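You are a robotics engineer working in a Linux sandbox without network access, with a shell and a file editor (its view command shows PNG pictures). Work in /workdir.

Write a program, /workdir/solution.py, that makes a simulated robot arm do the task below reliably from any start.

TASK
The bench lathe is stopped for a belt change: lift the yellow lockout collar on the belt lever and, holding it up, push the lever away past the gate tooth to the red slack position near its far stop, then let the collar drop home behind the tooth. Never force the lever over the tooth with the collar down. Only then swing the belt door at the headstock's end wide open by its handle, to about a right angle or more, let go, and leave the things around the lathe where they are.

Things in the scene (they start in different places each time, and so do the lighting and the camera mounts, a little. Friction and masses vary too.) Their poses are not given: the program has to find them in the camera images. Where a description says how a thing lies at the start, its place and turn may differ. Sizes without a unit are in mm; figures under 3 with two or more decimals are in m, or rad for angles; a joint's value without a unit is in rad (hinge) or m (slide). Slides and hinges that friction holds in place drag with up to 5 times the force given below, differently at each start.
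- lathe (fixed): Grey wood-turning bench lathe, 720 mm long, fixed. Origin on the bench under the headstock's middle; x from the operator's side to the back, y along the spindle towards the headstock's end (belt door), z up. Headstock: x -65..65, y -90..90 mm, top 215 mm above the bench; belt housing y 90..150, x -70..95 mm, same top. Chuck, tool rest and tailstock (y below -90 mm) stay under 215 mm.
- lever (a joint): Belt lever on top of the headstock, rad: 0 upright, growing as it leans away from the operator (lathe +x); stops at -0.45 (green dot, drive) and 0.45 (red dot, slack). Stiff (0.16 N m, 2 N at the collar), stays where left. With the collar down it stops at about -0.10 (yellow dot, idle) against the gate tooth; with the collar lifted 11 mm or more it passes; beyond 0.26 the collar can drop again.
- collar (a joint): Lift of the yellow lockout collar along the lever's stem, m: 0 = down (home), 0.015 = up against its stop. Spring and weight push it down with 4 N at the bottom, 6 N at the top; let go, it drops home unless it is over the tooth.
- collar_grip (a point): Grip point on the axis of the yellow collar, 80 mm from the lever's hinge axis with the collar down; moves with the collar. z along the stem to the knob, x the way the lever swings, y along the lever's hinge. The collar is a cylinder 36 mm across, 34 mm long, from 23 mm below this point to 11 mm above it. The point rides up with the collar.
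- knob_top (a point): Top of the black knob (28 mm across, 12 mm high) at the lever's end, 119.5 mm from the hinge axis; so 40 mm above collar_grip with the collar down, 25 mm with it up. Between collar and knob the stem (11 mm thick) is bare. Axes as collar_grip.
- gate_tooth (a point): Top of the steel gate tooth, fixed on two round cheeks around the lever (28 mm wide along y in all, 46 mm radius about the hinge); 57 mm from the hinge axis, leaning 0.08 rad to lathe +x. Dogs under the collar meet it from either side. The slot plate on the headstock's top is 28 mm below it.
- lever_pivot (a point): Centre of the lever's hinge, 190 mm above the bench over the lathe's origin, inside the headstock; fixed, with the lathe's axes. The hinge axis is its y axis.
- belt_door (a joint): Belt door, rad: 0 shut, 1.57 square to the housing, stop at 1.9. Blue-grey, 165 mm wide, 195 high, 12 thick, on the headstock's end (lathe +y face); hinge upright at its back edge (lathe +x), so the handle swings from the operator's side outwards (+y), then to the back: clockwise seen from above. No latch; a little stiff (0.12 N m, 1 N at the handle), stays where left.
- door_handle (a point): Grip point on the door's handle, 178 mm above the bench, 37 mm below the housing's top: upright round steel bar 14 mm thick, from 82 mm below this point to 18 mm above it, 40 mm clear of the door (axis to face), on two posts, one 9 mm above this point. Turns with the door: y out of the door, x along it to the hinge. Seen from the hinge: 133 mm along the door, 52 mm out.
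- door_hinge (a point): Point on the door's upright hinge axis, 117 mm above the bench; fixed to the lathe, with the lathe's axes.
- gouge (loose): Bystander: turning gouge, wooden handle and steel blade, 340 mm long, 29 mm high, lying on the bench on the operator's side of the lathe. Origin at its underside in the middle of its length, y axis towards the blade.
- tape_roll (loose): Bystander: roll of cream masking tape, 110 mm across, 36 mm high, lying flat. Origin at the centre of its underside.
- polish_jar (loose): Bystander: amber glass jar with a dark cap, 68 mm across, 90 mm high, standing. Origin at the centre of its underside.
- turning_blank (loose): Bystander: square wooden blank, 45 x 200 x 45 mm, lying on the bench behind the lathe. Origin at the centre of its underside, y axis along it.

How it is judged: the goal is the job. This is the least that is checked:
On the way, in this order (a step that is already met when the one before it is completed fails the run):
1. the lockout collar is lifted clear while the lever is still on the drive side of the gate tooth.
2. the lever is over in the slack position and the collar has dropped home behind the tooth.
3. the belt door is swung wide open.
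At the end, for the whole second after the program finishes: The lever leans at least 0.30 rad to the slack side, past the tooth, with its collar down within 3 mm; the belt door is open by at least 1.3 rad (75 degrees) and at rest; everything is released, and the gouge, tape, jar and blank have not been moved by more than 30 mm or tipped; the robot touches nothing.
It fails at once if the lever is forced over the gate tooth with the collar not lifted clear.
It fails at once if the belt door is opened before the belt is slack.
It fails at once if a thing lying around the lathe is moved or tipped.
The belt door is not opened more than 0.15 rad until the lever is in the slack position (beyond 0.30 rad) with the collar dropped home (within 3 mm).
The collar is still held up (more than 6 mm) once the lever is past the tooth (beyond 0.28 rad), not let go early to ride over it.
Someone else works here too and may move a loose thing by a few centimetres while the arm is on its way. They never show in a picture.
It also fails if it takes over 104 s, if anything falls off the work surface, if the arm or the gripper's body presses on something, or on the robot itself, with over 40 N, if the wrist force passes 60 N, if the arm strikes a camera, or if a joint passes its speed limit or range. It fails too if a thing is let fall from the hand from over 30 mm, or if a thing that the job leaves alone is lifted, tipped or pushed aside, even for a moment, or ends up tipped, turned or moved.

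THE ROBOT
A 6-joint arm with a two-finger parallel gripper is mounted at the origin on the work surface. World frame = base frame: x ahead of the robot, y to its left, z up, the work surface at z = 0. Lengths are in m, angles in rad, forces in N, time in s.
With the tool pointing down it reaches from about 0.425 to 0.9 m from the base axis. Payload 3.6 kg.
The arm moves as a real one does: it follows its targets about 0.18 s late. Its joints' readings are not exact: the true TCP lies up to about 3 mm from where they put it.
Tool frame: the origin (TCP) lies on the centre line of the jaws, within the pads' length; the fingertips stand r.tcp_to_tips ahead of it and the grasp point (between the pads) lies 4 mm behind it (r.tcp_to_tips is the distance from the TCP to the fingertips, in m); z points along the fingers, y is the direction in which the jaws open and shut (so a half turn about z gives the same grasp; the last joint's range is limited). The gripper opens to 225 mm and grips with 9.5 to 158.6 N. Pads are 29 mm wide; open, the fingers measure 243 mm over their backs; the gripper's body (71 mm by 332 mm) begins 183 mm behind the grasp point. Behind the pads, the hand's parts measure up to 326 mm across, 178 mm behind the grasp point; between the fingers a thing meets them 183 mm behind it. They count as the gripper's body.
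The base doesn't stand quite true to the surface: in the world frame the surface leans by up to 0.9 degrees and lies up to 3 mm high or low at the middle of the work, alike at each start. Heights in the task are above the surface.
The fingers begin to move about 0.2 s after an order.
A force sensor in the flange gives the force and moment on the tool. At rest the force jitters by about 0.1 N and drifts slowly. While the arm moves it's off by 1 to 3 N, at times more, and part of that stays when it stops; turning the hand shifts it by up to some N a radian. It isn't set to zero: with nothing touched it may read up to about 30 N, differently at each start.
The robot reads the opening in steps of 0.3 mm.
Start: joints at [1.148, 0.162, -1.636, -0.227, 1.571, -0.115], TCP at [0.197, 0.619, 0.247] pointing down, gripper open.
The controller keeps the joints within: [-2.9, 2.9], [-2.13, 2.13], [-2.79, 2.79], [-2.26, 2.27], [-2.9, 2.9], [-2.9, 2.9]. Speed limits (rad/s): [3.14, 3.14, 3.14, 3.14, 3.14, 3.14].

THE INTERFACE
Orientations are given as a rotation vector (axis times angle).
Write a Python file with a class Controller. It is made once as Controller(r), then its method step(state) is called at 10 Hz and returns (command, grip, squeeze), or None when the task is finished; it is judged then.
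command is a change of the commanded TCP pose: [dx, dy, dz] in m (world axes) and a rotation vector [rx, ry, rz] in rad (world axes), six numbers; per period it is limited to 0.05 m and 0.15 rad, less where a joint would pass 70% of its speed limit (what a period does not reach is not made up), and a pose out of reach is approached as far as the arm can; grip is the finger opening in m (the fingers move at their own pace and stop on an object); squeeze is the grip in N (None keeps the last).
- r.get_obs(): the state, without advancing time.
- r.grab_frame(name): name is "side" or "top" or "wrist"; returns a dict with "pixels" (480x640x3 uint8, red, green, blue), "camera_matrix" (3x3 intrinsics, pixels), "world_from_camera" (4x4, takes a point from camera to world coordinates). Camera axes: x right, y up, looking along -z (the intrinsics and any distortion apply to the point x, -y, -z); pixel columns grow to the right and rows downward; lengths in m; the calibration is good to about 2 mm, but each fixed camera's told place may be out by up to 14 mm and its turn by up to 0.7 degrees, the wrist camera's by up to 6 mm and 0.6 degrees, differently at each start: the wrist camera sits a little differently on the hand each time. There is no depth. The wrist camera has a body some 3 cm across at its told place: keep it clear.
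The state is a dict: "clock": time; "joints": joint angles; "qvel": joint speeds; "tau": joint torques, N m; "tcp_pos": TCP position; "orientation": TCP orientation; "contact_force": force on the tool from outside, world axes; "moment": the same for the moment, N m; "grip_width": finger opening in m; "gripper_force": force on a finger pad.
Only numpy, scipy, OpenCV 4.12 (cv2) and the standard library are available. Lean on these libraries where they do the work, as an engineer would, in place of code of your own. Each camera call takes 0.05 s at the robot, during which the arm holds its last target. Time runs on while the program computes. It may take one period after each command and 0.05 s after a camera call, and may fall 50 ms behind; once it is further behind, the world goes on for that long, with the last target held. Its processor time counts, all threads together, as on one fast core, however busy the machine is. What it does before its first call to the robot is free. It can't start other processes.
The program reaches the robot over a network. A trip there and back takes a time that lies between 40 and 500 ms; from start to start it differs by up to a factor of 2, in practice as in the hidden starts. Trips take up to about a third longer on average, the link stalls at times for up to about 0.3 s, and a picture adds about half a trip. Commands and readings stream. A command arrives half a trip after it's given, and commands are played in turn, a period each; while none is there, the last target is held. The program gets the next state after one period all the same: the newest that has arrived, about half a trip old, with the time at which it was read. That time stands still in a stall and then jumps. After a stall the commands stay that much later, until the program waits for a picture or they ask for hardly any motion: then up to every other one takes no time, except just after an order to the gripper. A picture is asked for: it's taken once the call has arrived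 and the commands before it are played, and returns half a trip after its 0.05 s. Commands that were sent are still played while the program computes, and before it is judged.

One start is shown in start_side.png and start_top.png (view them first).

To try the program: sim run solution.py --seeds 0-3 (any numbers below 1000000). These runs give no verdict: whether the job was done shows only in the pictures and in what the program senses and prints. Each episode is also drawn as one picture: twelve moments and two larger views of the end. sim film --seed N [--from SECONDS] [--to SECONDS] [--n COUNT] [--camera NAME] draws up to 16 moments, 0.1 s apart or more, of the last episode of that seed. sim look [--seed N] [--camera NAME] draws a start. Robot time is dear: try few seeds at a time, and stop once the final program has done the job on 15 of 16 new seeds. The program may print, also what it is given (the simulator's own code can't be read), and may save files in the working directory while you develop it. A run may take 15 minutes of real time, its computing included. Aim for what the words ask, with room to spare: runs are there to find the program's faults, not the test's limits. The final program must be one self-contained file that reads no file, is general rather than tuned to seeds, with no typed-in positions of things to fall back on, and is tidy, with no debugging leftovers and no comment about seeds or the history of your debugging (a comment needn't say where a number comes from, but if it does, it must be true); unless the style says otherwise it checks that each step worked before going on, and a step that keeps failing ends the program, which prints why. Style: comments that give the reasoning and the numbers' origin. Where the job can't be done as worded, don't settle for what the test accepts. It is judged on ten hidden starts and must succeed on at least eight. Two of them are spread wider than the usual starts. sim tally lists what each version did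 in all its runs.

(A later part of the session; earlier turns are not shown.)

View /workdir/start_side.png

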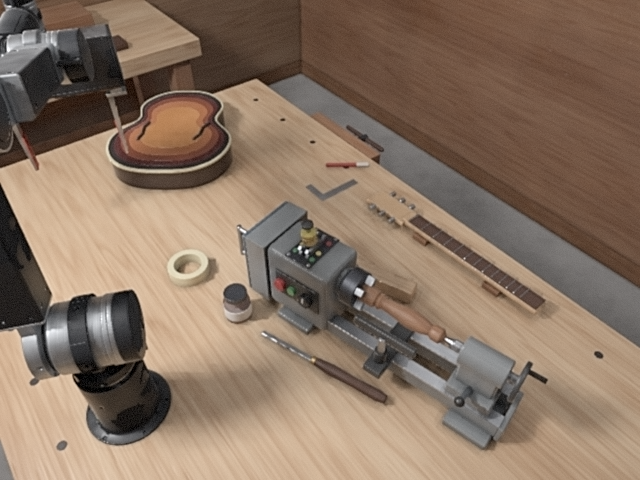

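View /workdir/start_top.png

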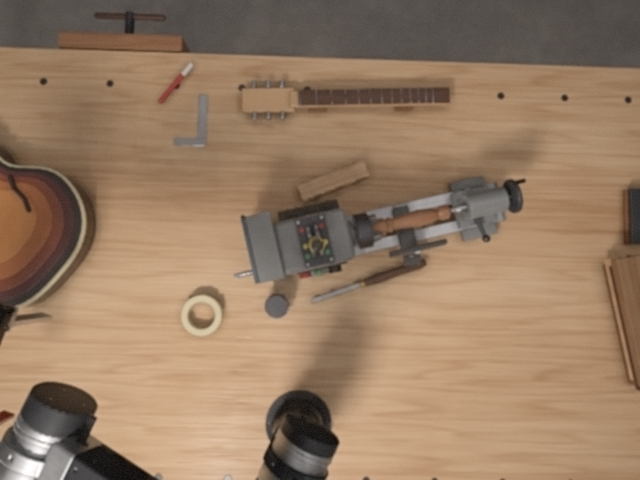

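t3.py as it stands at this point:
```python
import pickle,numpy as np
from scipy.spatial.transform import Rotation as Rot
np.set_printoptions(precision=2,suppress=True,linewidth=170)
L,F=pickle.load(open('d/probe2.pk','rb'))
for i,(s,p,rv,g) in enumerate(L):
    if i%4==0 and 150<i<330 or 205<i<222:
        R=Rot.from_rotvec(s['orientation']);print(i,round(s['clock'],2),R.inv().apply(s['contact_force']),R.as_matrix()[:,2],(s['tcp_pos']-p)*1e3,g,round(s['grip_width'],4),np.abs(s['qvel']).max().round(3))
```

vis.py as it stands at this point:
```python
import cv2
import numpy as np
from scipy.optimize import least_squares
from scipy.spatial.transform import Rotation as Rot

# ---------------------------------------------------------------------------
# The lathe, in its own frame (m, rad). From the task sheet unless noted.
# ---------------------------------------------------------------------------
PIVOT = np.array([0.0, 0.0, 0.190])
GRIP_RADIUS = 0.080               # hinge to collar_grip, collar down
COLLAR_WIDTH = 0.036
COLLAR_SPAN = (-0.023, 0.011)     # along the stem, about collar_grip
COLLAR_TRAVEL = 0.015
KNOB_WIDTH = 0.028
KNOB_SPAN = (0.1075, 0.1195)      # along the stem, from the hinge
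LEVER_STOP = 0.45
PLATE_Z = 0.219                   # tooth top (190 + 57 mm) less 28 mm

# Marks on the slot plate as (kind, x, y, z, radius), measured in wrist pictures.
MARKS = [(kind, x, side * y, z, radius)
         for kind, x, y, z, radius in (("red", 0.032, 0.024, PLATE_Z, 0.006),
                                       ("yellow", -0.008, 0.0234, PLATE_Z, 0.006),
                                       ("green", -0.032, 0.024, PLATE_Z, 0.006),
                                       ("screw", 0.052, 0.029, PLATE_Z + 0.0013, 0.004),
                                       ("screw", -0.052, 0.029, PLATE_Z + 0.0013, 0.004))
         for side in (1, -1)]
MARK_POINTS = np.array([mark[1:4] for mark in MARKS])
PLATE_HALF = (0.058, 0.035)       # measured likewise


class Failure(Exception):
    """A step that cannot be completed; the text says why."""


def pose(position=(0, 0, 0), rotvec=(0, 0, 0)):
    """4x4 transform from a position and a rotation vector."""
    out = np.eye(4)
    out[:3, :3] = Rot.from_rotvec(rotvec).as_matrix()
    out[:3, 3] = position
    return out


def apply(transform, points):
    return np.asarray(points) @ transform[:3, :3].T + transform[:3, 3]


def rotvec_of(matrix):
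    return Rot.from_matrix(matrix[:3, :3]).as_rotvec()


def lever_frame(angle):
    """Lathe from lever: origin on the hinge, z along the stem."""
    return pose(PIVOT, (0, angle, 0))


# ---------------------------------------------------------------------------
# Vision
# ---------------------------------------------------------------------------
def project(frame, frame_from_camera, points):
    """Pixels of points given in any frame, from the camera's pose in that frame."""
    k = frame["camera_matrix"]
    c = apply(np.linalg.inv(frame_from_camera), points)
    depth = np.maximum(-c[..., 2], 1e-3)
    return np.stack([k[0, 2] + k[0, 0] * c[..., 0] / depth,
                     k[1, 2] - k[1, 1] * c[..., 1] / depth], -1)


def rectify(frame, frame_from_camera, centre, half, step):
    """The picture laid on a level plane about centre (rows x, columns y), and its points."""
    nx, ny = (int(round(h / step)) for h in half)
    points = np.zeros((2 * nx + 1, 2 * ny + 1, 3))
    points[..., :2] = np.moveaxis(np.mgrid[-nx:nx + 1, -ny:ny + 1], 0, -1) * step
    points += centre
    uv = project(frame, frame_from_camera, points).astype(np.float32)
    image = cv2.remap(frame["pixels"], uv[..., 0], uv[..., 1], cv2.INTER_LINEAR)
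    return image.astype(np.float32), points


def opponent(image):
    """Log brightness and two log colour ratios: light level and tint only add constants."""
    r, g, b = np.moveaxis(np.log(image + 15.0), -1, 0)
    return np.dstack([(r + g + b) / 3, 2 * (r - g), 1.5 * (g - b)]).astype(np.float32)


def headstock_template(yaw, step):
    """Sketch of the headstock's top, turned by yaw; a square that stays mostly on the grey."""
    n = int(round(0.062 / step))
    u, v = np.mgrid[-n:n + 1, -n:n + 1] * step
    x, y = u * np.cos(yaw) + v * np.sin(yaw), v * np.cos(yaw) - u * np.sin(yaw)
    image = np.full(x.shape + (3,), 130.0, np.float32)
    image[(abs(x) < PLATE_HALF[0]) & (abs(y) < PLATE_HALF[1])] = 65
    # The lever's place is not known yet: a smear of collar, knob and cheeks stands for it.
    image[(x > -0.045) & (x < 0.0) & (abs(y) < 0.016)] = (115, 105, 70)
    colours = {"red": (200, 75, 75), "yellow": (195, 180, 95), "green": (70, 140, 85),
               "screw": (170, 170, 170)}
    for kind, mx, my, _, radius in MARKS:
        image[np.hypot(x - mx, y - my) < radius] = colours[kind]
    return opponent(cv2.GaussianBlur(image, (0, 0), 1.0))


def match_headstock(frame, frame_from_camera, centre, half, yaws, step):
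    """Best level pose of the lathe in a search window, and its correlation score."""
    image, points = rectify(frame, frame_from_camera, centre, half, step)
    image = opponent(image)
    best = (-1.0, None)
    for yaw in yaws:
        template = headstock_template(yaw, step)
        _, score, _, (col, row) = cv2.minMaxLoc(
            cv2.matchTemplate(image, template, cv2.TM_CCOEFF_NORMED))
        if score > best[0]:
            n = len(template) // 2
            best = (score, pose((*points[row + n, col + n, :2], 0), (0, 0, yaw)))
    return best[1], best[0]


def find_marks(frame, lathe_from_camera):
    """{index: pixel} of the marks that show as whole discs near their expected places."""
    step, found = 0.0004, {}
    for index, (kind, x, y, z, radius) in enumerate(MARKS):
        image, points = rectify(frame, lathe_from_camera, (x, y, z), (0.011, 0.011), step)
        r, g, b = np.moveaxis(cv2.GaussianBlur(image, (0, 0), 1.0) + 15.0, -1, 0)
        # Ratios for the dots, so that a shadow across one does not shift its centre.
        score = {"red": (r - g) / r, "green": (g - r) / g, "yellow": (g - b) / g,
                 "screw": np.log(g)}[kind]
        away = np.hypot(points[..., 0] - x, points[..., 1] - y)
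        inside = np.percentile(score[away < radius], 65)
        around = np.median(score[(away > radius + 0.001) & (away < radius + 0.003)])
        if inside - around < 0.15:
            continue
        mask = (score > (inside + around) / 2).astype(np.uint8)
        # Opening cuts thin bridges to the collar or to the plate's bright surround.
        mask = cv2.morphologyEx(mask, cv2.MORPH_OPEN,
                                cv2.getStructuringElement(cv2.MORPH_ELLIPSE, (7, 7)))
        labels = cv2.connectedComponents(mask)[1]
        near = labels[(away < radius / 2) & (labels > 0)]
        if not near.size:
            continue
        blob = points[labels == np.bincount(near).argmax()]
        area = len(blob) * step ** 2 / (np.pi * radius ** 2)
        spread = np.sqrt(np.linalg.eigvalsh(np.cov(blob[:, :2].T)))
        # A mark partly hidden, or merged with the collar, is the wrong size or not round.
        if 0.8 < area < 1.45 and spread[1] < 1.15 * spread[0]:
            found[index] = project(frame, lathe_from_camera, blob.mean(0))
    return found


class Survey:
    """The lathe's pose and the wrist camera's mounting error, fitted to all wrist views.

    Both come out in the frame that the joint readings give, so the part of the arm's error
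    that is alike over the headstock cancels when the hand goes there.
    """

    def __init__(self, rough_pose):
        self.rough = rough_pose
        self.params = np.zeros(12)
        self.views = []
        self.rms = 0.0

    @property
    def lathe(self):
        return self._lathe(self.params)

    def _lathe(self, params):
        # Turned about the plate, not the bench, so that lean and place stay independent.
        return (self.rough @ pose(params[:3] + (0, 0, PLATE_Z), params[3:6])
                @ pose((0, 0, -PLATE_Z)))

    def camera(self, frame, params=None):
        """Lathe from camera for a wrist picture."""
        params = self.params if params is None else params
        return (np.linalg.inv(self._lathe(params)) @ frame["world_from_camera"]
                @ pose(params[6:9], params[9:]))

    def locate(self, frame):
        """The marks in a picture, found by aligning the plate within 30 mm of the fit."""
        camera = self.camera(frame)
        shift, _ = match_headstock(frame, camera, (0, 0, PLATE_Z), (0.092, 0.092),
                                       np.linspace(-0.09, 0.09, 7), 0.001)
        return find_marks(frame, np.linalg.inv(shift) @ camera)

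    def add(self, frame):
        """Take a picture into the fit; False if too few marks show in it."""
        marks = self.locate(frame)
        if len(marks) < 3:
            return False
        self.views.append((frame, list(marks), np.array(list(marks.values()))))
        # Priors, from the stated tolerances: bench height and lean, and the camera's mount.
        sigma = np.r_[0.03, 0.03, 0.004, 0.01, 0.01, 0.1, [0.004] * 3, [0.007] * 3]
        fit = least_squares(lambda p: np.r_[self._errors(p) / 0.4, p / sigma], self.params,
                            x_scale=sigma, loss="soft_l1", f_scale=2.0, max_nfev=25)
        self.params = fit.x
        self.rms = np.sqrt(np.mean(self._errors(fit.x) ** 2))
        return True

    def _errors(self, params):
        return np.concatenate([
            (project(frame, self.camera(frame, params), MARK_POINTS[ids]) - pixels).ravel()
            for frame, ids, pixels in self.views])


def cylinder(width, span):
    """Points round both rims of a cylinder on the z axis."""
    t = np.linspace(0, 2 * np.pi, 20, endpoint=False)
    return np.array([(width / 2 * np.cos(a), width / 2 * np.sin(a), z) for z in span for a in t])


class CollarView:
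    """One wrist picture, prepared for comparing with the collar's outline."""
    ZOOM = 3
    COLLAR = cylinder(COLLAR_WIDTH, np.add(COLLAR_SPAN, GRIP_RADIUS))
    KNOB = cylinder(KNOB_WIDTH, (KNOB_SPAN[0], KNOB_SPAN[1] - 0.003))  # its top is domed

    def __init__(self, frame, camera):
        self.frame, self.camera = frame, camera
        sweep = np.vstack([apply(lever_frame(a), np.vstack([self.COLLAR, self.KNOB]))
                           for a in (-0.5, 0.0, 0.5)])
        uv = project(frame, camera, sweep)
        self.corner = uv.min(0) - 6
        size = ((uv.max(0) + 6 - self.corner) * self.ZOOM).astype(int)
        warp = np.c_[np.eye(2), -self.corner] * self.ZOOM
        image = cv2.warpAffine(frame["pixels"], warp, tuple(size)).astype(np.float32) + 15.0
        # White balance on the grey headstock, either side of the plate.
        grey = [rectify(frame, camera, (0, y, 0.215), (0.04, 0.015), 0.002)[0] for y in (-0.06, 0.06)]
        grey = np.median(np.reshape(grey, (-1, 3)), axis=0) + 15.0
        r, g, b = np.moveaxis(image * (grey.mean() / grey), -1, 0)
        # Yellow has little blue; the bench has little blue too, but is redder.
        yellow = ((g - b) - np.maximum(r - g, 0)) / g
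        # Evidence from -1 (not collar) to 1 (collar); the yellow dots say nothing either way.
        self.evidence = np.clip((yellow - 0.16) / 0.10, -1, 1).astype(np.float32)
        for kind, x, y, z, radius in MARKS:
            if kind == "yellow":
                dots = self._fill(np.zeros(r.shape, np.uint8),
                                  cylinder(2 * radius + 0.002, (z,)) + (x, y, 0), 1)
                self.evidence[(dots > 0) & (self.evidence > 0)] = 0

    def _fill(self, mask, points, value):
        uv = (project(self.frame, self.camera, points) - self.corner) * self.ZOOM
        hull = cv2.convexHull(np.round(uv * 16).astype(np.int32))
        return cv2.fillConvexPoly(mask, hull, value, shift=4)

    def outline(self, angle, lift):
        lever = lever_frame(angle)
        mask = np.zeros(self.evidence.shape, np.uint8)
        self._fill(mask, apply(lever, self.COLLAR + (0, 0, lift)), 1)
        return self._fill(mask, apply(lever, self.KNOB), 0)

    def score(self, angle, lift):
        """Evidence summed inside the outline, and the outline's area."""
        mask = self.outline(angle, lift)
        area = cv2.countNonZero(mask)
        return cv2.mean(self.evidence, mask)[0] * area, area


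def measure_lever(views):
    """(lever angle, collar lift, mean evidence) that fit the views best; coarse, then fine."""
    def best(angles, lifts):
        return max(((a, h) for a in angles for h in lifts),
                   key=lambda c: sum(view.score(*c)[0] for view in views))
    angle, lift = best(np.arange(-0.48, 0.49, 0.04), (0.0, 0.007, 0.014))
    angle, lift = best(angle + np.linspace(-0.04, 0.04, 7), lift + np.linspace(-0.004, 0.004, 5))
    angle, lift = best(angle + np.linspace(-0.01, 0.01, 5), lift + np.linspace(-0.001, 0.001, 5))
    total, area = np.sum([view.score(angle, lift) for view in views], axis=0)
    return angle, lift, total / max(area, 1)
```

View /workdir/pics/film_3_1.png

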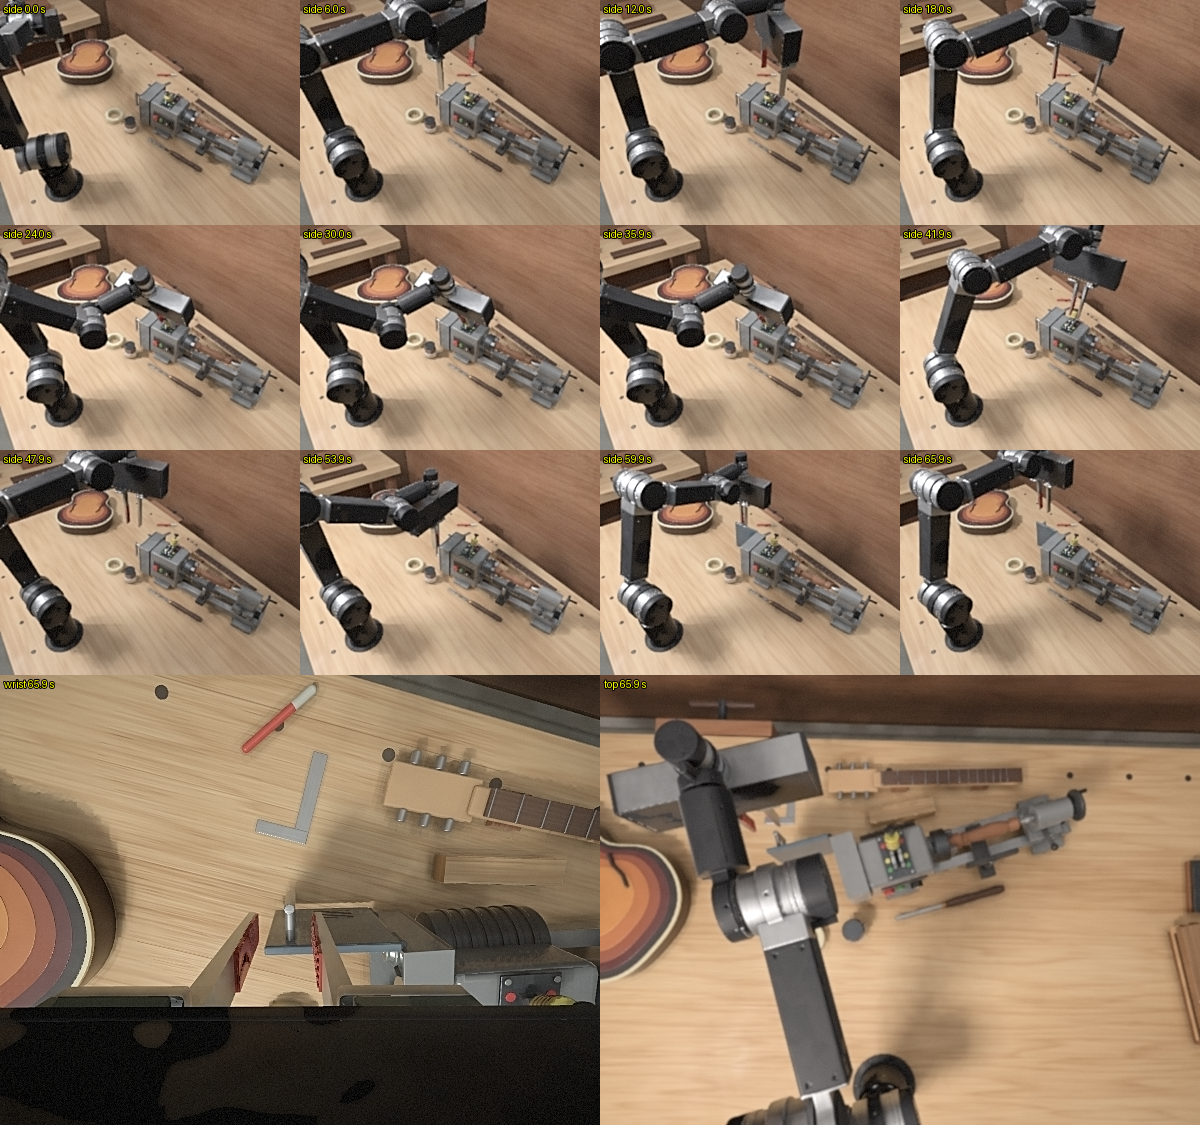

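```bash
cd /workdir; cat > t6.py <<'E'
import pickle,numpy as np
from scipy.spatial.transform import Rotation as Rot
np.set_printoptions(precision=2,suppress=True,linewidth=170)
L,F=pickle.load(open('d/probe2.pk','rb'))
A=np.array([np.c_[np.eye(3),Rot.from_rotvec(f[2]['orientation']).as_matrix()] for f in F]);y=np.array([f[2]['contact_force'] for f in F])
k=[3,5,10,12];x=np.linalg.lstsq(A[k].reshape(-1,6),y[k].ravel(),rcond=None)[0];print(x);print((y-A@x).T)
E
python3 t6.py
cat > ctl.py <<'E'


def measure_door(frame, camera):
    """(door angle, contrast) from a picture taken over the hinge.

    From there the door shows edge-on at any angle, as a blue-grey strip on the orange bench.
    """
    red, _, blue = np.moveaxis(np.log(frame["pixels"] + 15.0), -1, 0)
    blueness = (blue - red).astype(np.float32)
    # The door's top face; only the part near the hinge, which the fingers never hide.
    along, out = np.meshgrid(np.linspace(-0.10, -0.025, 30), np.linspace(0.001, 0.011, 6))
    strip = np.dstack([along, out, np.full_like(along, HOUSING_TOP - HINGE[2])])
    angles = np.arange(0.0, DOOR_STOP, 0.01)
    scores = []
    for angle in angles:
        uv = project(frame, camera, apply(door_frame(angle), strip)).astype(np.float32)
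        scores.append(cv2.remap(blueness, uv[..., 0], uv[..., 1], cv2.INTER_LINEAR).mean())
    return angles[np.argmax(scores)], max(scores) - np.median(scores)


# ---------------------------------------------------------------------------
# The arm
# ---------------------------------------------------------------------------
PERIOD = 0.1
FULL_OPEN = 0.225
GRASP_BEHIND_TCP = 0.004
FORCE_LIMIT = 45.0                # let go well short of the 60 N allowed at the wrist
POINT_DOWN = pose(rotvec=(np.pi, 0, 0))


def hand(position, yaw=0.0, tilt=0.0):
    """TCP pose with the grasp point at position, pointing down, jaws along y before the yaw."""
    return (pose(position, (0, 0, yaw)) @ pose(rotvec=(0, tilt, 0))
            @ pose((0, 0, -GRASP_BEHIND_TCP)) @ POINT_DOWN)


def elbow_span(tcp):
    """Distance from joint 2 to joint 4 for a TCP pose: 0.77 m with the elbow straight.

    The lengths were fitted to logged joint angles and TCP poses.
    """
    shoulder_height, side_offset, wrist_link, tool = 0.2799, 0.0748, 0.2409, 0.3798
    wrist = tcp[:3, 3] - tool * tcp[:3, 2]
    turn = np.arctan2(wrist[1], wrist[0]) - np.arcsin(min(side_offset / np.hypot(*wrist[:2]), 1))
    side = np.array([-np.sin(turn), np.cos(turn), 0])
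    link = np.cross(tcp[:3, 2], side)
    joint4 = wrist - side_offset * side - wrist_link * link / np.linalg.norm(link)
    return np.linalg.norm(joint4 - (0, 0, shoulder_height))


def ease(u):
    return u * u * (3 - 2 * u)


def give_way(force, low, high):
    """One period's shift of the target that brings each force component back into its band.

    In contact the arm gives about 5 N/mm (measured), and a correction shows in the readings up
    to 1 s later; 0.25 mm/s per N keeps that loop stable, and 3 mm/s bounds its overshoot.
    """
    return np.clip(0.00025 * (force - np.clip(force, low, high)), -0.003, 0.003) * PERIOD


class Arm:
    """Motions as generators that yield one command a period, and the latest readings."""

    def __init__(self, robot):
        self.robot = robot
        self.state = robot.get_obs()
        self.target = self.tcp
        self.opening, self.squeeze = FULL_OPEN, 20.0
        self.gripping = False
        self.free_readings = []
        self.bias = np.zeros(6)

    @property
    def tcp(self):
        return pose(self.state["tcp_pos"], self.state["orientation"])

    @property
    def grasp_point(self):
        return apply(self.tcp, (0, 0, -GRASP_BEHIND_TCP))

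    @property
    def force(self):
        """Force on the tool in world axes, less the sensor's offset."""
        return self.state["contact_force"] - self.bias[:3] - self.tcp[:3, :3] @ self.bias[3:]

    def zero_force(self):
        """Refit the sensor's offset; call at rest with nothing touched.

        Logs show it to be one vector fixed in the world plus one fixed in the hand, which
        readings at different turns of the hand tell apart.
        """
        self.free_readings.append((np.c_[np.eye(3), self.tcp[:3, :3]], self.state["contact_force"]))
        rows, readings = zip(*self.free_readings)
        self.bias = np.linalg.lstsq(np.vstack(rows), np.concatenate(readings), rcond=0.02)[0]
        self.bias[:3] += self.force   # drift: the newest reading counts in full

    def command(self, target):
        if self.gripping and np.linalg.norm(self.force) > FORCE_LIMIT:
            raise Failure(f"the wrist force rose to {np.linalg.norm(self.force):.0f} N")
        change = np.r_[target[:3, 3] - self.target[:3, 3],
                       rotvec_of(target[:3, :3] @ self.target[:3, :3].T)]
        self.target = target
        return change, self.opening, self.squeeze

    def hold(self, seconds):
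        for _ in range(round(seconds / PERIOD)):
            yield self.command(self.target)

    def move(self, goal, speed=0.35, turn_rate=1.4):
        """Straight, eased move; the peak rates stay under the limits that would drop motion."""
        start = self.target
        shift = goal[:3, 3] - start[:3, 3]
        turn = rotvec_of(goal[:3, :3] @ start[:3, :3].T)
        at_peak = max(np.linalg.norm(shift) / speed, np.linalg.norm(turn) / turn_rate)
        steps = int(1.5 * at_peak / PERIOD) + 3     # easing peaks at 1.5 times the mean rate
        for i in range(1, steps + 1):
            u = ease(i / steps)
            target = pose(rotvec=u * turn) @ start
            target[:3, 3] = start[:3, 3] + u * shift
            yield self.command(target)

    def settle(self):
        """Wait in free air until the readings show the arm at rest on its target."""
        for _ in range(35):
            yield self.command(self.target)
            miss = np.linalg.inv(self.target) @ self.tcp
            if (np.linalg.norm(miss[:3, 3]) < 0.002 and np.linalg.norm(rotvec_of(miss)) < 0.01
                    and np.abs(self.state["qvel"]).max() < 0.01):
                return
        self.target = self.tcp        # commands are changes: start again from where it is
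        raise Failure("the arm did not reach its target")

    def picture(self):
        """A wrist picture at rest. It queues behind the commands, so only the lag is waited out."""
        yield from self.hold(0.6)
        frame = self.robot.grab_frame("wrist")
        self.state = self.robot.get_obs()
        self.zero_force()
        return frame

    def holds(self, width):
        return abs(self.state["grip_width"] - width) < 0.003 and self.state["gripper_force"] > 5

    def grip(self, what, width, squeeze):
        """Close on a thing of known width, from rest in free air."""
        yield from self.settle()
        if np.linalg.norm(self.force) > 12:
            raise Failure(f"the open fingers touch something at the {what}")
        self.zero_force()
        self.opening, self.squeeze, self.gripping = 0.0, squeeze, True
        for _ in range(30):
            yield self.command(self.target)
            if self.holds(width) and self.state["gripper_force"] > 0.8 * squeeze:
                return
        raise Failure(f"the fingers closed to {self.state['grip_width'] * 1e3:.0f} mm, "
                      f"not on the {what}")

    def release(self, opening):
        self.opening, self.gripping = opening, False
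        for _ in range(30):
            yield self.command(self.target)
            if self.state["grip_width"] > opening - 0.008:
                return
        raise Failure("the fingers did not open")


# ---------------------------------------------------------------------------
# The job
# ---------------------------------------------------------------------------
TRAVEL_Z = 0.36                   # fingertips some 35 mm over the knob, the lathe's highest part
LEVER_GOAL = 0.42                 # at the red dots, 3 mm short of the stop
LEVER_SLACK = 0.35                # accepted: 0.30 is asked, and the camera may err by 0.03
COLLAR_HOME = 0.004               # accepted: on the tooth it would stand 11 mm high
COLLAR_GRIP = GRIP_RADIUS - 0.003  # a little low, for more of the pads on the collar
COLLAR_OPENING = 0.07             # 17 mm clear each side
COLLAR_SQUEEZE = 35.0             # against 6 N of spring, 10 N of drag and the pull on the stop
PULL_BAND = (13.0, 20.0)          # twice the spring's 6 N: surely on the top stop, yet no slip
PUSH_LIMIT = 22.0                 # twice the stiffest lever's 10 N: more is the tooth or a stop
SWING_RATE = 0.16                 # rad/s, 15 mm/s: slow, as the force is seen late
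DOOR_GOAL = 1.65                  # just past square, well short of the stop
DOOR_WIDE = 1.5                   # accepted as about a right angle
DOOR_RATE = 0.2                   # rad/s on average, slow enough for give_way to keep up
HANDLE_OPENING = 0.06             # 23 mm clear each side
HANDLE_SQUEEZE = 18.0             # the door needs 5 N at most; a light grip slips, not binds
LAST_LEVER_TRY, LAST_DOOR_TRY = 58.0, 78.0   # s: a later try would not end within 104 s


class Controller:
    def __init__(self, r):
        self.robot = r
        self.arm = Arm(r)
        self.survey = None
        self.script = self.run()

    def step(self, state):
        self.arm.state = state
        return next(self.script, None)

    def run(self):
        try:
            yield from self.do_job()
        except Failure as failure:
            print(f"Stopped: {failure}.")

    def do_job(self):
        yield from self.find_lathe()
        angle, lift = yield from self.survey_lathe()
        if angle > 0:
            raise Failure(f"the lever seems to start past the gate tooth, at {angle:.2f} rad")

        for attempt in range(3):
            if attempt and self.arm.state["clock"] > LAST_LEVER_TRY:
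                break
            yield from self.attempt(self.throw_lever(angle, lift), COLLAR_OPENING)
            angle, lift, door = yield from self.inspect()
            if angle > LEVER_SLACK and lift < COLLAR_HOME:
                break
        if angle <= LEVER_SLACK or lift >= COLLAR_HOME:
            raise Failure(f"the lever stays at {angle:.2f} rad with the collar "
                          f"{lift * 1e3:.0f} mm up, so the door was left shut")

        for attempt in range(3):
            if door > DOOR_WIDE or (attempt and self.arm.state["clock"] > LAST_DOOR_TRY):
                break
            yield from self.attempt(self.swing_door(door), HANDLE_OPENING)
            angle, lift, door = yield from self.inspect()
        if door <= DOOR_WIDE:
            raise Failure(f"the door stays at {door:.2f} rad")
        print(f"Done: lever at {angle:.2f} rad, collar {lift * 1e3:.1f} mm, door at {door:.2f} rad.")

    def attempt(self, action, opening):
        """Run a contact step; whatever comes of it, let go and rise clear of the lathe."""
        try:
            yield from action
        except Failure as failure:
            print(f"Letting go: {failure}.")
        yield from self.arm.release(opening)
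        # The hand straightens as it rises, which keeps the wrist within reach. The open
        # fingers pass either side of the lever whichever way they lean.
        now = np.linalg.inv(self.survey.lathe) @ self.arm.target
        yaw = np.arctan2(now[0, 1], -now[1, 1])
        yield from self.arm.move(self.survey.lathe @ hand((*now[:2, 3], TRAVEL_Z), yaw), 0.25, 0.7)

    # -- looking ------------------------------------------------------------
    def find_lathe(self):
        """Rough pose from the top camera, searched over all the bench that the arm reaches."""
        for _ in range(3):
            frame = self.robot.grab_frame("top")
            rough, score = match_headstock(frame, frame["world_from_camera"], (0.6, 0, PLATE_Z),
                                           (0.36, 0.55), np.arange(-0.9, 0.91, 0.06), 0.002)
            if score > 0.45:          # the headstock scores 0.6 to 0.75
                self.survey = Survey(rough)
                return
            yield from self.arm.hold(0.3)
        raise Failure("the top camera does not show the headstock")

    def survey_lathe(self):
        """Wrist views of the slot plate; returns the lever's angle and the collar's lift.

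        Opposite turns of the hand reveal the camera's sideways error, opposite tilts its error
        along the fingers. The open fingers straddle the lever, well above the headstock.
        """
        arm, survey = self.arm, self.survey
        raised = arm.target.copy()
        raised[2, 3] = TRAVEL_Z
        yield from arm.move(raised)
        # Turns are counted from the arm's own direction, to keep the last joint in range.
        heading = np.arctan2(survey.lathe[1, 3], survey.lathe[0, 3]) - rotvec_of(survey.lathe)[2]
        lean = self.choose_lean(-LEVER_STOP)
        for view in (hand((0, 0, TRAVEL_Z), heading + 1.4),
                     hand((0, 0, TRAVEL_Z), heading - 1.4),
                     hand((0, 0, 0.33)),
                     hand((0.02, 0, 0.30), tilt=min(lean + LEVER_GOAL, 0.35)),
                     hand((-0.02, 0, 0.30), tilt=max(lean - LEVER_STOP, -0.35))):
            yield from arm.move(survey.lathe @ view)
            survey.add((yield from arm.picture()))
        if len(survey.views) < 4 or survey.rms > 0.8:     # a sound fit leaves 0.2 pixel
            raise Failure("the slot plate's marks do not give a consistent pose")
        return self.read_lever([frame for frame, _, _ in survey.views])

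    def read_lever(self, frames):
        angle, lift, evidence = measure_lever(
            [CollarView(frame, self.survey.camera(frame)) for frame in frames])
        if evidence < 0.15:           # a well-seen collar gives 0.5 or more
            raise Failure("the yellow collar is not to be seen")
        return angle, max(lift, 0.0)

    def inspect(self):
        """(lever angle, collar lift, door angle), seen with the camera over the door's hinge.

        The collar shows from the side there, and the view also firms up the lathe's turn.
        """
        arm, survey = self.arm, self.survey
        arm.opening = HANDLE_OPENING  # wide open, a finger would hide the lever
        frame = survey.views[0][0]
        # The camera rides about 85 mm ahead of the fingers.
        yield from arm.move(survey.lathe @ hand((HINGE[0] - 0.085, HINGE[1], TRAVEL_Z)))
        frame = yield from arm.picture()
        survey.add(frame)
        door, contrast = measure_door(frame, survey.camera(frame))
        if contrast < 0.15:           # door against bench gives 0.5 or more
            raise Failure("the belt door is not to be seen")
        return (*self.read_lever([frame]), door)

    # -- the lever ----------------------------------------------------------
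    def collar_hand(self, angle, offset, lean):
        """TCP pose on the collar, jaws along the hinge; offset is in the lever's axes."""
        return (self.survey.lathe @ lever_frame(angle)
                @ hand(np.add(offset, (0, 0, COLLAR_GRIP)), tilt=lean))

    def choose_lean(self, angle):
        """The hand's tilt from the stem: the least that keeps the elbow easy for the whole swing."""
        def cost(lean):
            near = elbow_span(self.collar_hand(angle, (0, 0, -0.01), lean))
            far = elbow_span(self.collar_hand(LEVER_STOP, (0, 0, 0.025), lean))
            return max(0.36 - near, far - 0.70, 0) + 0.01 * abs(lean)
        return min(np.linspace(-0.4, 0.4, 17), key=cost)

    def about_pivot(self):
        """(angle, radius) of the grasp point about the lever's hinge, by the joint readings."""
        x, _, z = apply(np.linalg.inv(self.survey.lathe), self.arm.grasp_point) - PIVOT
        return np.array([np.arctan2(x, z), np.hypot(x, z)])

    def throw_lever(self, angle, lift):
        """Grip the collar, draw it up to its stop and carry it over to slack.

        The hand turns with the lever, so the pads need not slip. In contact the arm falls up to
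        5 mm short of its targets (joint friction), so progress is judged by the readings.
        """
        arm = self.arm
        lean = self.choose_lean(angle)
        offset = np.array([0, 0, lift])
        arm.opening = COLLAR_OPENING
        if abs(apply(np.linalg.inv(self.survey.lathe), arm.grasp_point)[1]) > 0.01:
            yield from arm.move(self.survey.lathe @ hand((0, 0, TRAVEL_Z)))   # from the door's side
        yield from arm.move(self.collar_hand(angle, offset + (0, 0, 0.015), lean), 0.15, 0.7)
        # Coming up to the grip from below takes up the joints' friction for the lift while
        # the arm is still free to correct it.
        yield from arm.move(self.collar_hand(angle, offset - (0, 0, 0.008), lean), 0.06)
        yield from arm.hold(0.3)
        yield from arm.move(self.collar_hand(angle, offset, lean), 0.02)
        yield from arm.hold(0.5)
        yield from arm.grip("collar", COLLAR_WIDTH, COLLAR_SQUEEZE)
        origin = self.about_pivot() - (angle, lift)

        def sense():
            """Lever angle, collar lift, and the force on the hand in the lever's axes."""
            if not arm.holds(COLLAR_WIDTH):
                raise Failure("the collar slipped from the fingers")
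            turned, lifted = self.about_pivot() - origin
            return turned, lifted, (self.survey.lathe @ lever_frame(turned))[:3, :3].T @ arm.force

        # Lift. The collar is up when both the travel and the pull of its top stop say so.
        low, high = np.array([-3, -3, -PULL_BAND[1]]), np.array([3, 3, -PULL_BAND[0]])
        for _ in range(80):
            _, lifted, force = sense()
            if lifted > COLLAR_TRAVEL - 0.002 and -force[2] > 10:
                break
            offset += give_way(force, low, high)
            if offset[2] < COLLAR_TRAVEL:
                offset[2] += 0.01 * PERIOD
            yield arm.command(self.collar_hand(angle, offset, lean))
        else:
            raise Failure(f"the collar rose only {lifted * 1e3:.0f} mm under {-force[2]:.0f} N")

        # Swing, still pulling; the lever waits whenever the collar may have sunk.
        low[0], high[0] = -np.inf, np.inf
        for _ in range(140):
            turned, lifted, force = sense()
            if turned > LEVER_GOAL - 0.02:
                break
            if -force[0] > PUSH_LIMIT:
                if turned > LEVER_SLACK:
                    break             # the far stop
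                raise Failure(f"the lever is blocked at {turned:.2f} rad")
            offset += give_way(force, low, high)
            if lifted > COLLAR_TRAVEL - 0.0015 or -force[2] > 10:
                # Past the goal only creep, to make up what the arm falls short.
                angle += (SWING_RATE if angle < LEVER_GOAL else 0.015) * PERIOD
            yield arm.command(self.collar_hand(angle, offset, lean))
        else:
            raise Failure(f"the lever got no further than {turned:.2f} rad")

    # -- the door -----------------------------------------------------------
    def handle_hand(self, angle, offset):
        """TCP pose on the handle, jaws along the door so that the posts pass between them."""
        return self.survey.lathe @ door_frame(angle) @ hand(HANDLE + offset, np.pi / 2)

    def swing_door(self, start):
        """Grip the handle from above and take it round the hinge, the hand turning with it."""
        arm = self.arm
        offset = np.zeros(3)
        arm.opening = HANDLE_OPENING
        # As at the collar, the last few millimetres go the way the work will.
        behind = start - 0.04
        yield from arm.move(self.handle_hand(behind, (0, 0, TRAVEL_Z - 0.06 - HINGE[2])))
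        yield from arm.move(self.handle_hand(behind, offset), 0.15)
        yield from arm.move(self.handle_hand(start, offset), 0.02)
        yield from arm.hold(0.5)
        yield from arm.grip("door handle", HANDLE_WIDTH, HANDLE_SQUEEZE)

        radial = HANDLE / np.linalg.norm(HANDLE)
        steps = int((DOOR_GOAL - start) / DOOR_RATE / PERIOD) + 5
        for i in range(1, steps + 11):    # the last ten let the arm catch up
            if not arm.holds(HANDLE_WIDTH):
                raise Failure("the handle slipped from the fingers")
            # The door's axes as the readings have them, to match the age of the force.
            axes = (arm.tcp @ np.linalg.inv(hand((0, 0, 0), np.pi / 2)))[:3, :3]
            force = axes.T @ arm.force
            if abs(np.cross(radial, force)[2]) > 20:      # four times the stiffest door
                raise Failure("the door is blocked")
            # Give way towards the hinge and in height, where the door cannot.
            outward, upward = give_way(np.array([force @ radial, force[2]]), -2, 2)
            offset += outward * radial + (0, 0, upward)
            angle = start + (DOOR_GOAL - start) * ease(min(i / steps, 1))
            yield arm.command(self.handle_hand(angle, offset))
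E
python3 - <<'E'
s=open('vis.py').read()
s=s.replace('''28 mm

# Marks''','''28 mm
HOUSING_TOP = 0.215
HINGE = np.array([0.095, 0.1515, 0.178])   # at the handle's height; x, y from wrist pictures
HANDLE = np.array([-0.133, 0.052, 0.0])    # from there, in the door's axes
HANDLE_WIDTH = 0.014
DOOR_STOP = 1.9

# Marks''')
s=s.replace('''(0, angle, 0))

''','''(0, angle, 0))


def door_frame(angle):
    """Lathe from door: origin on the hinge; it opens clockwise seen from above."""
    return pose(HINGE, (0, 0, -angle))

''',1)
s=s.replace("np.maximum(r - g, 0)) / g","abs(r - g)) / g").replace("the bench has little blue too, but is redder.","so have the bench and the green dots, but their red and green differ.")
s=s.replace("(0.092, 0.092)","(0.107, 0.107)").replace("within 30 mm","within 45 mm")
head='''"""Slacken a bench lathe's belt through its lockout collar, then open the belt door.

1. The top camera gives the headstock's rough pose.
2. Several wrist views of the marks on the slot plate give its fine pose together with the wrist
   camera's mounting error; the collar's outline in them gives the lever's angle.
3. The hand grips the collar, pulls it against its top stop, carries the lever over to slack and
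   lets the collar drop. A picture must confirm that before the door is touched.
4. The hand takes the handle round the hinge, lets go and rises; a picture confirms that too.

The hand stays above the loose things throughout, so where they lie does not matter to it.
"""
'''
c=open('ctl.py').read().replace("        frame = survey.views[0][0]\n","")
open('solution.py','w').write(head+s+c)
E
cat > dbg.py <<'E'


import pickle,time
np.set_printoptions(precision=1,suppress=True,linewidth=190)
_C=Controller
class _R:
    def __init__(s,r): s.r=r;s.F=[]
    def get_obs(s): return s.r.get_obs()
    def grab_frame(s,n):
        f=s.r.grab_frame(n);s.F.append((n,f));return f
class Controller(_C):
    def __init__(s,r):
        s.log=[];s.rr=_R(r);super().__init__(s.rr)
    def read_lever(s,fr):
        print(' t %.1f'%s.arm.state['clock'],'lever',np.round(np.array(measure_lever([CollarView(f,s.survey.camera(f)) for f in fr]))*1e3),'rms %.2f'%s.survey.rms,[len(v[1]) for v in s.survey.views],s.survey.params*1e3, 'door',np.array(measure_door(fr[0],s.survey.camera(fr[0])))*100 if len(fr)==1 else '')
        return super().read_lever(fr)
    def step(s,st):
        c=super().step(st);g=s.script;names=[];loc={}
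        while g is not None and g.gi_frame is not None:
            names.append(g.gi_code.co_name)
            if names[-1] in('throw_lever','swing_door'): loc={k:np.array(v) for k,v in g.gi_frame.f_locals.items() if k in('angle','turned','lifted','force','offset','lean')}
            g=g.gi_yieldfrom
        s.log.append((st,s.arm.target,s.arm.force,names,loc))
        if c is None:
            n=f'd/r_{time.time_ns()//10**6}.pk';L=s.survey.lathe
            pickle.dump((s.log,s.rr.F,L,s.survey.params,s.survey.rough),open(n,'wb'))
            print(n,'lathe %.3f %.3f yaw %.2f'%(L[0,3],L[1,3],rotvec_of(L)[2]))
            A=[l[4] for l in s.log if l[3][-1:]==['throw_lever'] and 'turned' in l[4]]
            if A:
                f=np.array([a['force'] for a in A]);T=[a['lifted']*1e3 for a in A if -.12<a['turned']<.3]
                print(' lean %.2f'%A[0]['lean'],'swing from %.3f to %.3f'%(A[0]['turned'],A[-1]['turned']),'n',len(A),'lift over tooth',np.array([min(T),max(T)]) if T else '','F',f.min(0),f.max(0))
            A=[l[4] for l in s.log if l[3][-1:]==['swing_door']]
            if A:
                f=np.array([a['force'] for a in A]);print(' door F',f.min(0),f.max(0),'off',A[-1]['offset']*1e3)
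        return c
E
cat > t7.py <<'E'
import pickle,sys,glob,numpy as np
np.set_printoptions(precision=1,suppress=True,linewidth=190)
L=pickle.load(open(sys.argv[1] if len(sys.argv)>1 else sorted(glob.glob('d/r_*'))[-1],'rb'))[0];last=None
for i,(s,T,f,n,l) in enumerate(L):
    if n!=last: print('%.1f'%s['clock'],n[2:],f)
    last=n
    if 'force' in l and i%3==0: print('   %.1f'%s['clock'],{k:round(float(l[k])*1e3,1) for k in('angle','turned','lifted') if k in l},l['force'],l['offset']*1e3)
E
cat solution.py dbg.py > dev.py; sim run dev.py --seeds 8; python3 t7.py
```

```text
[-1.39 -8.05 -8.63 -2.93  4.33 -3.17]
[[-0.05  0.2   0.03 -0.09  0.11 -0.01  0.17  0.    0.06  0.16  0.05  0.21  0.05  0.    0.48  0.46  0.51  0.07  0.47]
 [-0.41 -0.35 -0.43  0.07  0.09 -0.05 -0.21 -0.15 -0.06 -0.11  0.06 -0.05 -0.07 -0.3  -0.75 -0.34 -0.16 -0.39 -0.32]
 [-0.17 -0.05  0.03  0.07 -0.09  0.12  0.17  0.51  0.57  0.67 -0.38 -0.33  0.2   0.23 -0.03  0.38  0.47  0.48 -0.53]]
seed 8: ran (65.46 s, 1.68 s of it while the program computed)
  peaks (forces smoothed over 0.04 s; joint_speed as a share of its limit): {'wrist_N': 41.16, 'joint_speed': 0.42}
  printed:
     t 18.2 lever [-445.   -0.  525.] rms 0.20 [4, 5, 6, 4, 6] [-0.1  7.7 -1.8  5.2  6.2 34.9  3.6  0.7  0.4  4.2  4.2 -0.1] door 
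     t 35.0 lever [475.   5. 504.] rms 0.21 [4, 5, 6, 4, 6, 4] [-0.1  7.7 -1.7  3.9  7.1 27.2  5.1  0.9 -0.1  3.6  7.8 -7.3] door [ 0. 45.]
     t 49.4 lever [472.   5. 478.] rms 0.20 [4, 5, 6, 4, 6, 4, 5] [-0.1  7.7 -1.6  4.1  7.9 26.9  5.3  0.9 -0.2  3.6  8.3 -7.5] door [ 0.  45.5]
     t 63.9 lever [472.   6. 478.] rms 0.19 [4, 5, 6, 4, 6, 4, 5, 5] [-0.1  7.7 -1.6  3.9  8.6 26.8  5.3  0.8 -0.2  3.7  8.5 -7.5] door [ 0.  45.5]
    Stopped: the lever stays at 0.47 rad with the collar 6 mm up, so the door was left shut.
    d/r_1799223719374.pk lathe 0.450 -0.161 yaw -0.21
     lean 0.25 swing from -0.450 to 0.390 n 59 lift over tooth [15.5 15.7] F [ -8.5  -4.7 -41.8] [ 6.3  4.2 -5.2]
seed 8 drawn, picture: /workdir/pics/film_4_8.png
1 run
0.0 ['survey_lathe', 'move'] [-0.3  0.7 11.1]
5.7 ['survey_lathe', 'picture', 'hold'] [-3.   0.7 10.3]
6.3 ['survey_lathe', 'move'] [0. 0. 0.]
10.0 ['survey_lathe', 'picture', 'hold'] [ 4.2 11.3 -0. ]
10.7 ['survey_lathe', 'move'] [0. 0. 0.]
13.3 ['survey_lathe', 'picture', 'hold'] [-0.2  0.6 -0.2]
13.9 ['survey_lathe', 'move'] [0. 0. 0.]
15.1 ['survey_lathe', 'picture', 'hold'] [-3.3  0.8  1.6]
15.6 ['survey_lathe', 'move'] [-0.  0.  0.]
17.0 ['survey_lathe', 'picture', 'hold'] [1.1 0.  1.8]
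17.6 ['attempt', 'throw_lever', 'move'] [0. 0. 0.]
19.8 ['attempt', 'throw_lever', 'hold'] [-0.7  0.1  0.6]
20.1 ['attempt', 'throw_lever', 'move'] [-0.3  0.7  0.4]
21.0 ['attempt', 'throw_lever', 'hold'] [-0.7 -0.5 -1. ]
21.5 ['attempt', 'throw_lever', 'grip', 'settle'] [-0.5 -0.  -0.4]
21.6 ['attempt', 'throw_lever', 'grip'] [0. 0. 0.]
22.5 ['attempt', 'throw_lever'] [ 0.4 -1.8  0.2]
   22.7 {'angle': -445.0, 'lifted': -0.0} [ 0.5 -1.7 -0.1] [0.  0.  3.9]
   23.0 {'angle': -445.0, 'lifted': 0.5} [ 2.4 -1.5 -4.3] [0.  0.  7.7]
   23.3 {'angle': -445.0, 'lifted': 3.9} [ 4.4  0.4 -4.3] [ 0.   0.  11.4]
   23.6 {'angle': -445.0, 'lifted': 8.0} [ 4.4  1.  -4.7] [ 0.2  0.  15. ]
   23.9 {'angle': -445.0, 'lifted': 11.6} [ 4.6  1.4 -5.8] [ 0.3  0.  15.6]
   24.2 {'angle': -445.0, 'lifted': 14.7} [ 4.7  2.1 -6. ] [ 0.4  0.  16.1]
   24.5 {'angle': -429.0, 'turned': -450.2, 'lifted': 15.2} [  5.3   0.4 -12.7] [ 0.5  0.  16.3]
   24.8 {'angle': -381.0, 'turned': -454.4, 'lifted': 15.2} [  6.   -1.4 -18.3] [ 0.5  0.  16.3]
   25.1 {'angle': -333.0, 'turned': -458.5, 'lifted': 15.7} [ -3.   -0.8 -33.6] [ 0.5 -0.  15.6]
   25.4 {'angle': -285.0, 'turned': -413.4, 'lifted': 15.7} [ -2.4  -0.4 -33.8] [ 0.5 -0.  14.7]
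   25.7 {'angle': -237.0, 'turned': -365.0, 'lifted': 15.6} [ -3.2   1.1 -26.1] [ 0.5 -0.  14. ]
   26.0 {'angle': -189.0, 'turned': -287.6, 'lifted': 15.3} [ -6.7   4.2 -10.4] [ 0.5  0.  14.1]
   26.3 {'angle': -141.0, 'turned': -230.6, 'lifted': 15.2} [-8.2  3.3 -5.3] [ 0.5  0.1 14.5]
   26.6 {'angle': -93.0, 'turned': -190.9, 'lifted': 15.3} [-8.5  3.3 -6.3] [ 0.5  0.1 15.1]
   26.9 {'angle': -45.0, 'turned': -151.5, 'lifted': 15.4} [-7.8  2.4 -8.9] [ 0.5  0.1 15.5]
   27.2 {'angle': 3.0, 'turned': -108.3, 'lifted': 15.5} [ -6.3   1.3 -14.3] [ 0.5  0.1 15.6]
   27.5 {'angle': 51.0, 'turned': -57.0, 'lifted': 15.5} [ -6.6   0.1 -17. ] [ 0.5  0.1 15.6]
   27.8 {'angle': 99.0, 'turned': -12.2, 'lifted': 15.6} [ -6.2  -0.2 -17.9] [ 0.5  0.1 15.6]
   28.1 {'angle': 147.0, 'turned': 35.7, 'lifted': 15.6} [ -6.5  -1.1 -18.3] [ 0.5  0.1 15.6]
   28.4 {'angle': 195.0, 'turned': 84.9, 'lifted': 15.6} [ -6.5  -0.7 -18.8] [ 0.5  0.1 15.6]
   28.7 {'angle': 243.0, 'turned': 132.7, 'lifted': 15.6} [ -6.3  -0.9 -18.5] [ 0.5  0.1 15.6]
   29.0 {'angle': 291.0, 'turned': 179.2, 'lifted': 15.6} [ -5.9  -0.5 -18.7] [ 0.5  0.1 15.6]
   29.3 {'angle': 339.0, 'turned': 225.8, 'lifted': 15.7} [ -5.8  -0.6 -19.1] [ 0.5  0.1 15.6]
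   29.6 {'angle': 387.0, 'turned': 276.5, 'lifted': 15.7} [ -5.7  -0.7 -20. ] [ 0.5  0.1 15.6]
   29.9 {'angle': 435.0, 'turned': 323.3, 'lifted': 15.8} [ -6.1  -1.7 -19.6] [ 0.5  0.1 15.6]
   30.2 {'angle': 439.5, 'turned': 373.9, 'lifted': 15.8} [ -5.7  -1.3 -20.3] [ 0.5  0.1 15.6]
30.4 ['attempt', 'release'] [-13.5   1.8 -16.8]
31.3 ['attempt', 'move'] [-0.7  0.   0.5]
33.0 ['inspect', 'move'] [-0.5 -1.   1.2]
33.9 ['inspect', 'picture', 'hold'] [ 0.7 -0.2  0.7]
34.5 ['attempt', 'throw_lever', 'move'] [0. 0. 0.]
38.1 ['attempt', 'throw_lever', 'hold'] [ 0.8  0.  -0.2]
38.4 ['attempt', 'throw_lever', 'move'] [0.4 0.6 0. ]
39.2 ['attempt', 'throw_lever', 'hold'] [-0.6  0.4 -0.9]
39.7 ['attempt', 'throw_lever', 'grip', 'settle'] [-0.4  0.4 -0.5]
39.8 ['attempt', 'throw_lever', 'grip'] [0. 0. 0.]
40.7 ['attempt', 'throw_lever'] [-0.1 -4.2  0.9]
   40.7 {'angle': 475.0, 'lifted': 5.0} [ 0.3 -4.2  1.1] [ 0.  -0.   6.3]
   41.0 {'angle': 475.0, 'lifted': 5.0} [ 0.3 -4.4  1.2] [ 0.  -0.1 10.2]
   41.3 {'angle': 475.0, 'lifted': 5.7} [ 2.5 -3.4 -4.5] [ 0.  -0.2 13.9]
   41.6 {'angle': 475.0, 'lifted': 9.4} [ 1.6  1.1 -4.5] [ 0.  -0.2 15.6]
   41.9 {'angle': 475.0, 'lifted': 13.2} [ 0.4  1.6 -4.8] [ 0.  -0.2 16.2]
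   42.2 {'angle': 475.0, 'lifted': 15.2} [-1.3  2.9 -5.1] [ 0.  -0.2 16.8]
   42.5 {'angle': 475.0, 'lifted': 15.9} [-1.9  1.9 -5.4] [ 0.  -0.2 17.4]
   42.8 {'angle': 475.0, 'lifted': 16.6} [-3.2 -1.8 -5.3] [-0.  -0.2 17.9]
   43.1 {'angle': 475.0, 'lifted': 17.2} [-3.  -2.  -5.6] [-0.  -0.2 18.5]
   43.4 {'angle': 475.0, 'lifted': 17.7} [-2.9 -1.8 -5.8] [-0.  -0.2 19. ]
   43.7 {'angle': 475.0, 'lifted': 18.2} [-3.  -1.6 -5.7] [-0.  -0.2 19.6]
   44.0 {'angle': 475.0, 'lifted': 18.7} [-3.3 -1.5 -5.7] [-0.  -0.2 20.1]
   44.3 {'angle': 475.0, 'lifted': 19.3} [-3.  -1.4 -5.7] [-0.  -0.2 20.6]
   44.6 {'angle': 475.0, 'lifted': 19.8} [-2.8 -1.3 -6. ] [-0.  -0.2 21.2]
   44.9 {'angle': 475.0, 'lifted': 20.1} [-1.6 -1.5 -8.6] [-0.  -0.2 21.6]
45.1 ['attempt', 'release'] [-5.7 -0.7 -9.7]
46.0 ['attempt', 'move'] [ 0.2 -0.2  0. ]
47.3 ['inspect', 'move'] [ 0.7 -0.1  0.9]
48.2 ['inspect', 'picture', 'hold'] [-0.7 -0.3  1.1]
48.8 ['attempt', 'throw_lever', 'move'] [ 0.  0. -0.]
52.5 ['attempt', 'throw_lever', 'hold'] [ 1.3 -0.3 -0.2]
52.8 ['attempt', 'throw_lever', 'move'] [0.7 1.1 0.5]
53.7 ['attempt', 'throw_lever', 'hold'] [ 0.5  0.1 -0.6]
54.2 ['attempt', 'throw_lever', 'grip', 'settle'] [-0.  -0.  -0.2]
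54.3 ['attempt', 'throw_lever', 'grip'] [0. 0. 0.]
55.2 ['attempt', 'throw_lever'] [-0.3 -4.4  1. ]
   55.2 {'angle': 471.7, 'lifted': 5.0} [ 0.1 -4.3  1.2] [ 0.  -0.   6.3]
   55.5 {'angle': 471.7, 'lifted': 5.0} [-0.  -4.2  1.1] [ 0.  -0.1 10.2]
   55.8 {'angle': 471.7, 'lifted': 5.9} [ 2.2 -2.3 -4.1] [ 0.  -0.2 13.9]
   56.1 {'angle': 471.7, 'lifted': 10.3} [ 1.5  0.7 -4.5] [ 0.  -0.2 15.6]
   56.4 {'angle': 471.7, 'lifted': 13.3} [ 0.5  1.9 -4.9] [ 0.  -0.2 16.2]
   56.7 {'angle': 471.7, 'lifted': 15.4} [-0.5  3.6 -5.5] [ 0.  -0.2 16.7]
   57.0 {'angle': 471.7, 'lifted': 16.0} [-2.9 -2.9 -5.7] [ 0.  -0.2 17.3]
   57.3 {'angle': 471.7, 'lifted': 16.6} [-2.6 -2.8 -5.9] [ 0.  -0.2 17.8]
   57.6 {'angle': 471.7, 'lifted': 17.1} [-2.5 -3.  -6.1] [ 0.  -0.2 18.4]
   57.9 {'angle': 471.7, 'lifted': 17.6} [-2.6 -3.2 -6.2] [ 0.  -0.2 18.9]
   58.2 {'angle': 471.7, 'lifted': 18.2} [-2.7 -2.8 -6.2] [ 0.  -0.2 19.4]
   58.5 {'angle': 471.7, 'lifted': 18.7} [-3.  -2.5 -6.2] [-0.  -0.2 19.9]
   58.8 {'angle': 471.7, 'lifted': 19.2} [-2.6 -2.7 -6.3] [-0.  -0.2 20.4]
   59.1 {'angle': 471.7, 'lifted': 19.7} [-2.5 -2.7 -6.5] [-0.  -0.2 20.9]
   59.4 {'angle': 471.7, 'lifted': 20.1} [-1.7 -2.5 -7.5] [-0.  -0.2 21.4]
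59.7 ['attempt', 'release'] [-5.5 -1.9 -9.7]
60.5 ['attempt', 'move'] [ 0.3 -0.3 -0.1]
61.8 ['inspect', 'move'] [ 0.4  0.3 -0.1]
62.7 ['inspect', 'picture', 'hold'] [ 0.2 -1.2 -1.4]
63.3 [] [ 0. -0. -0.]
```

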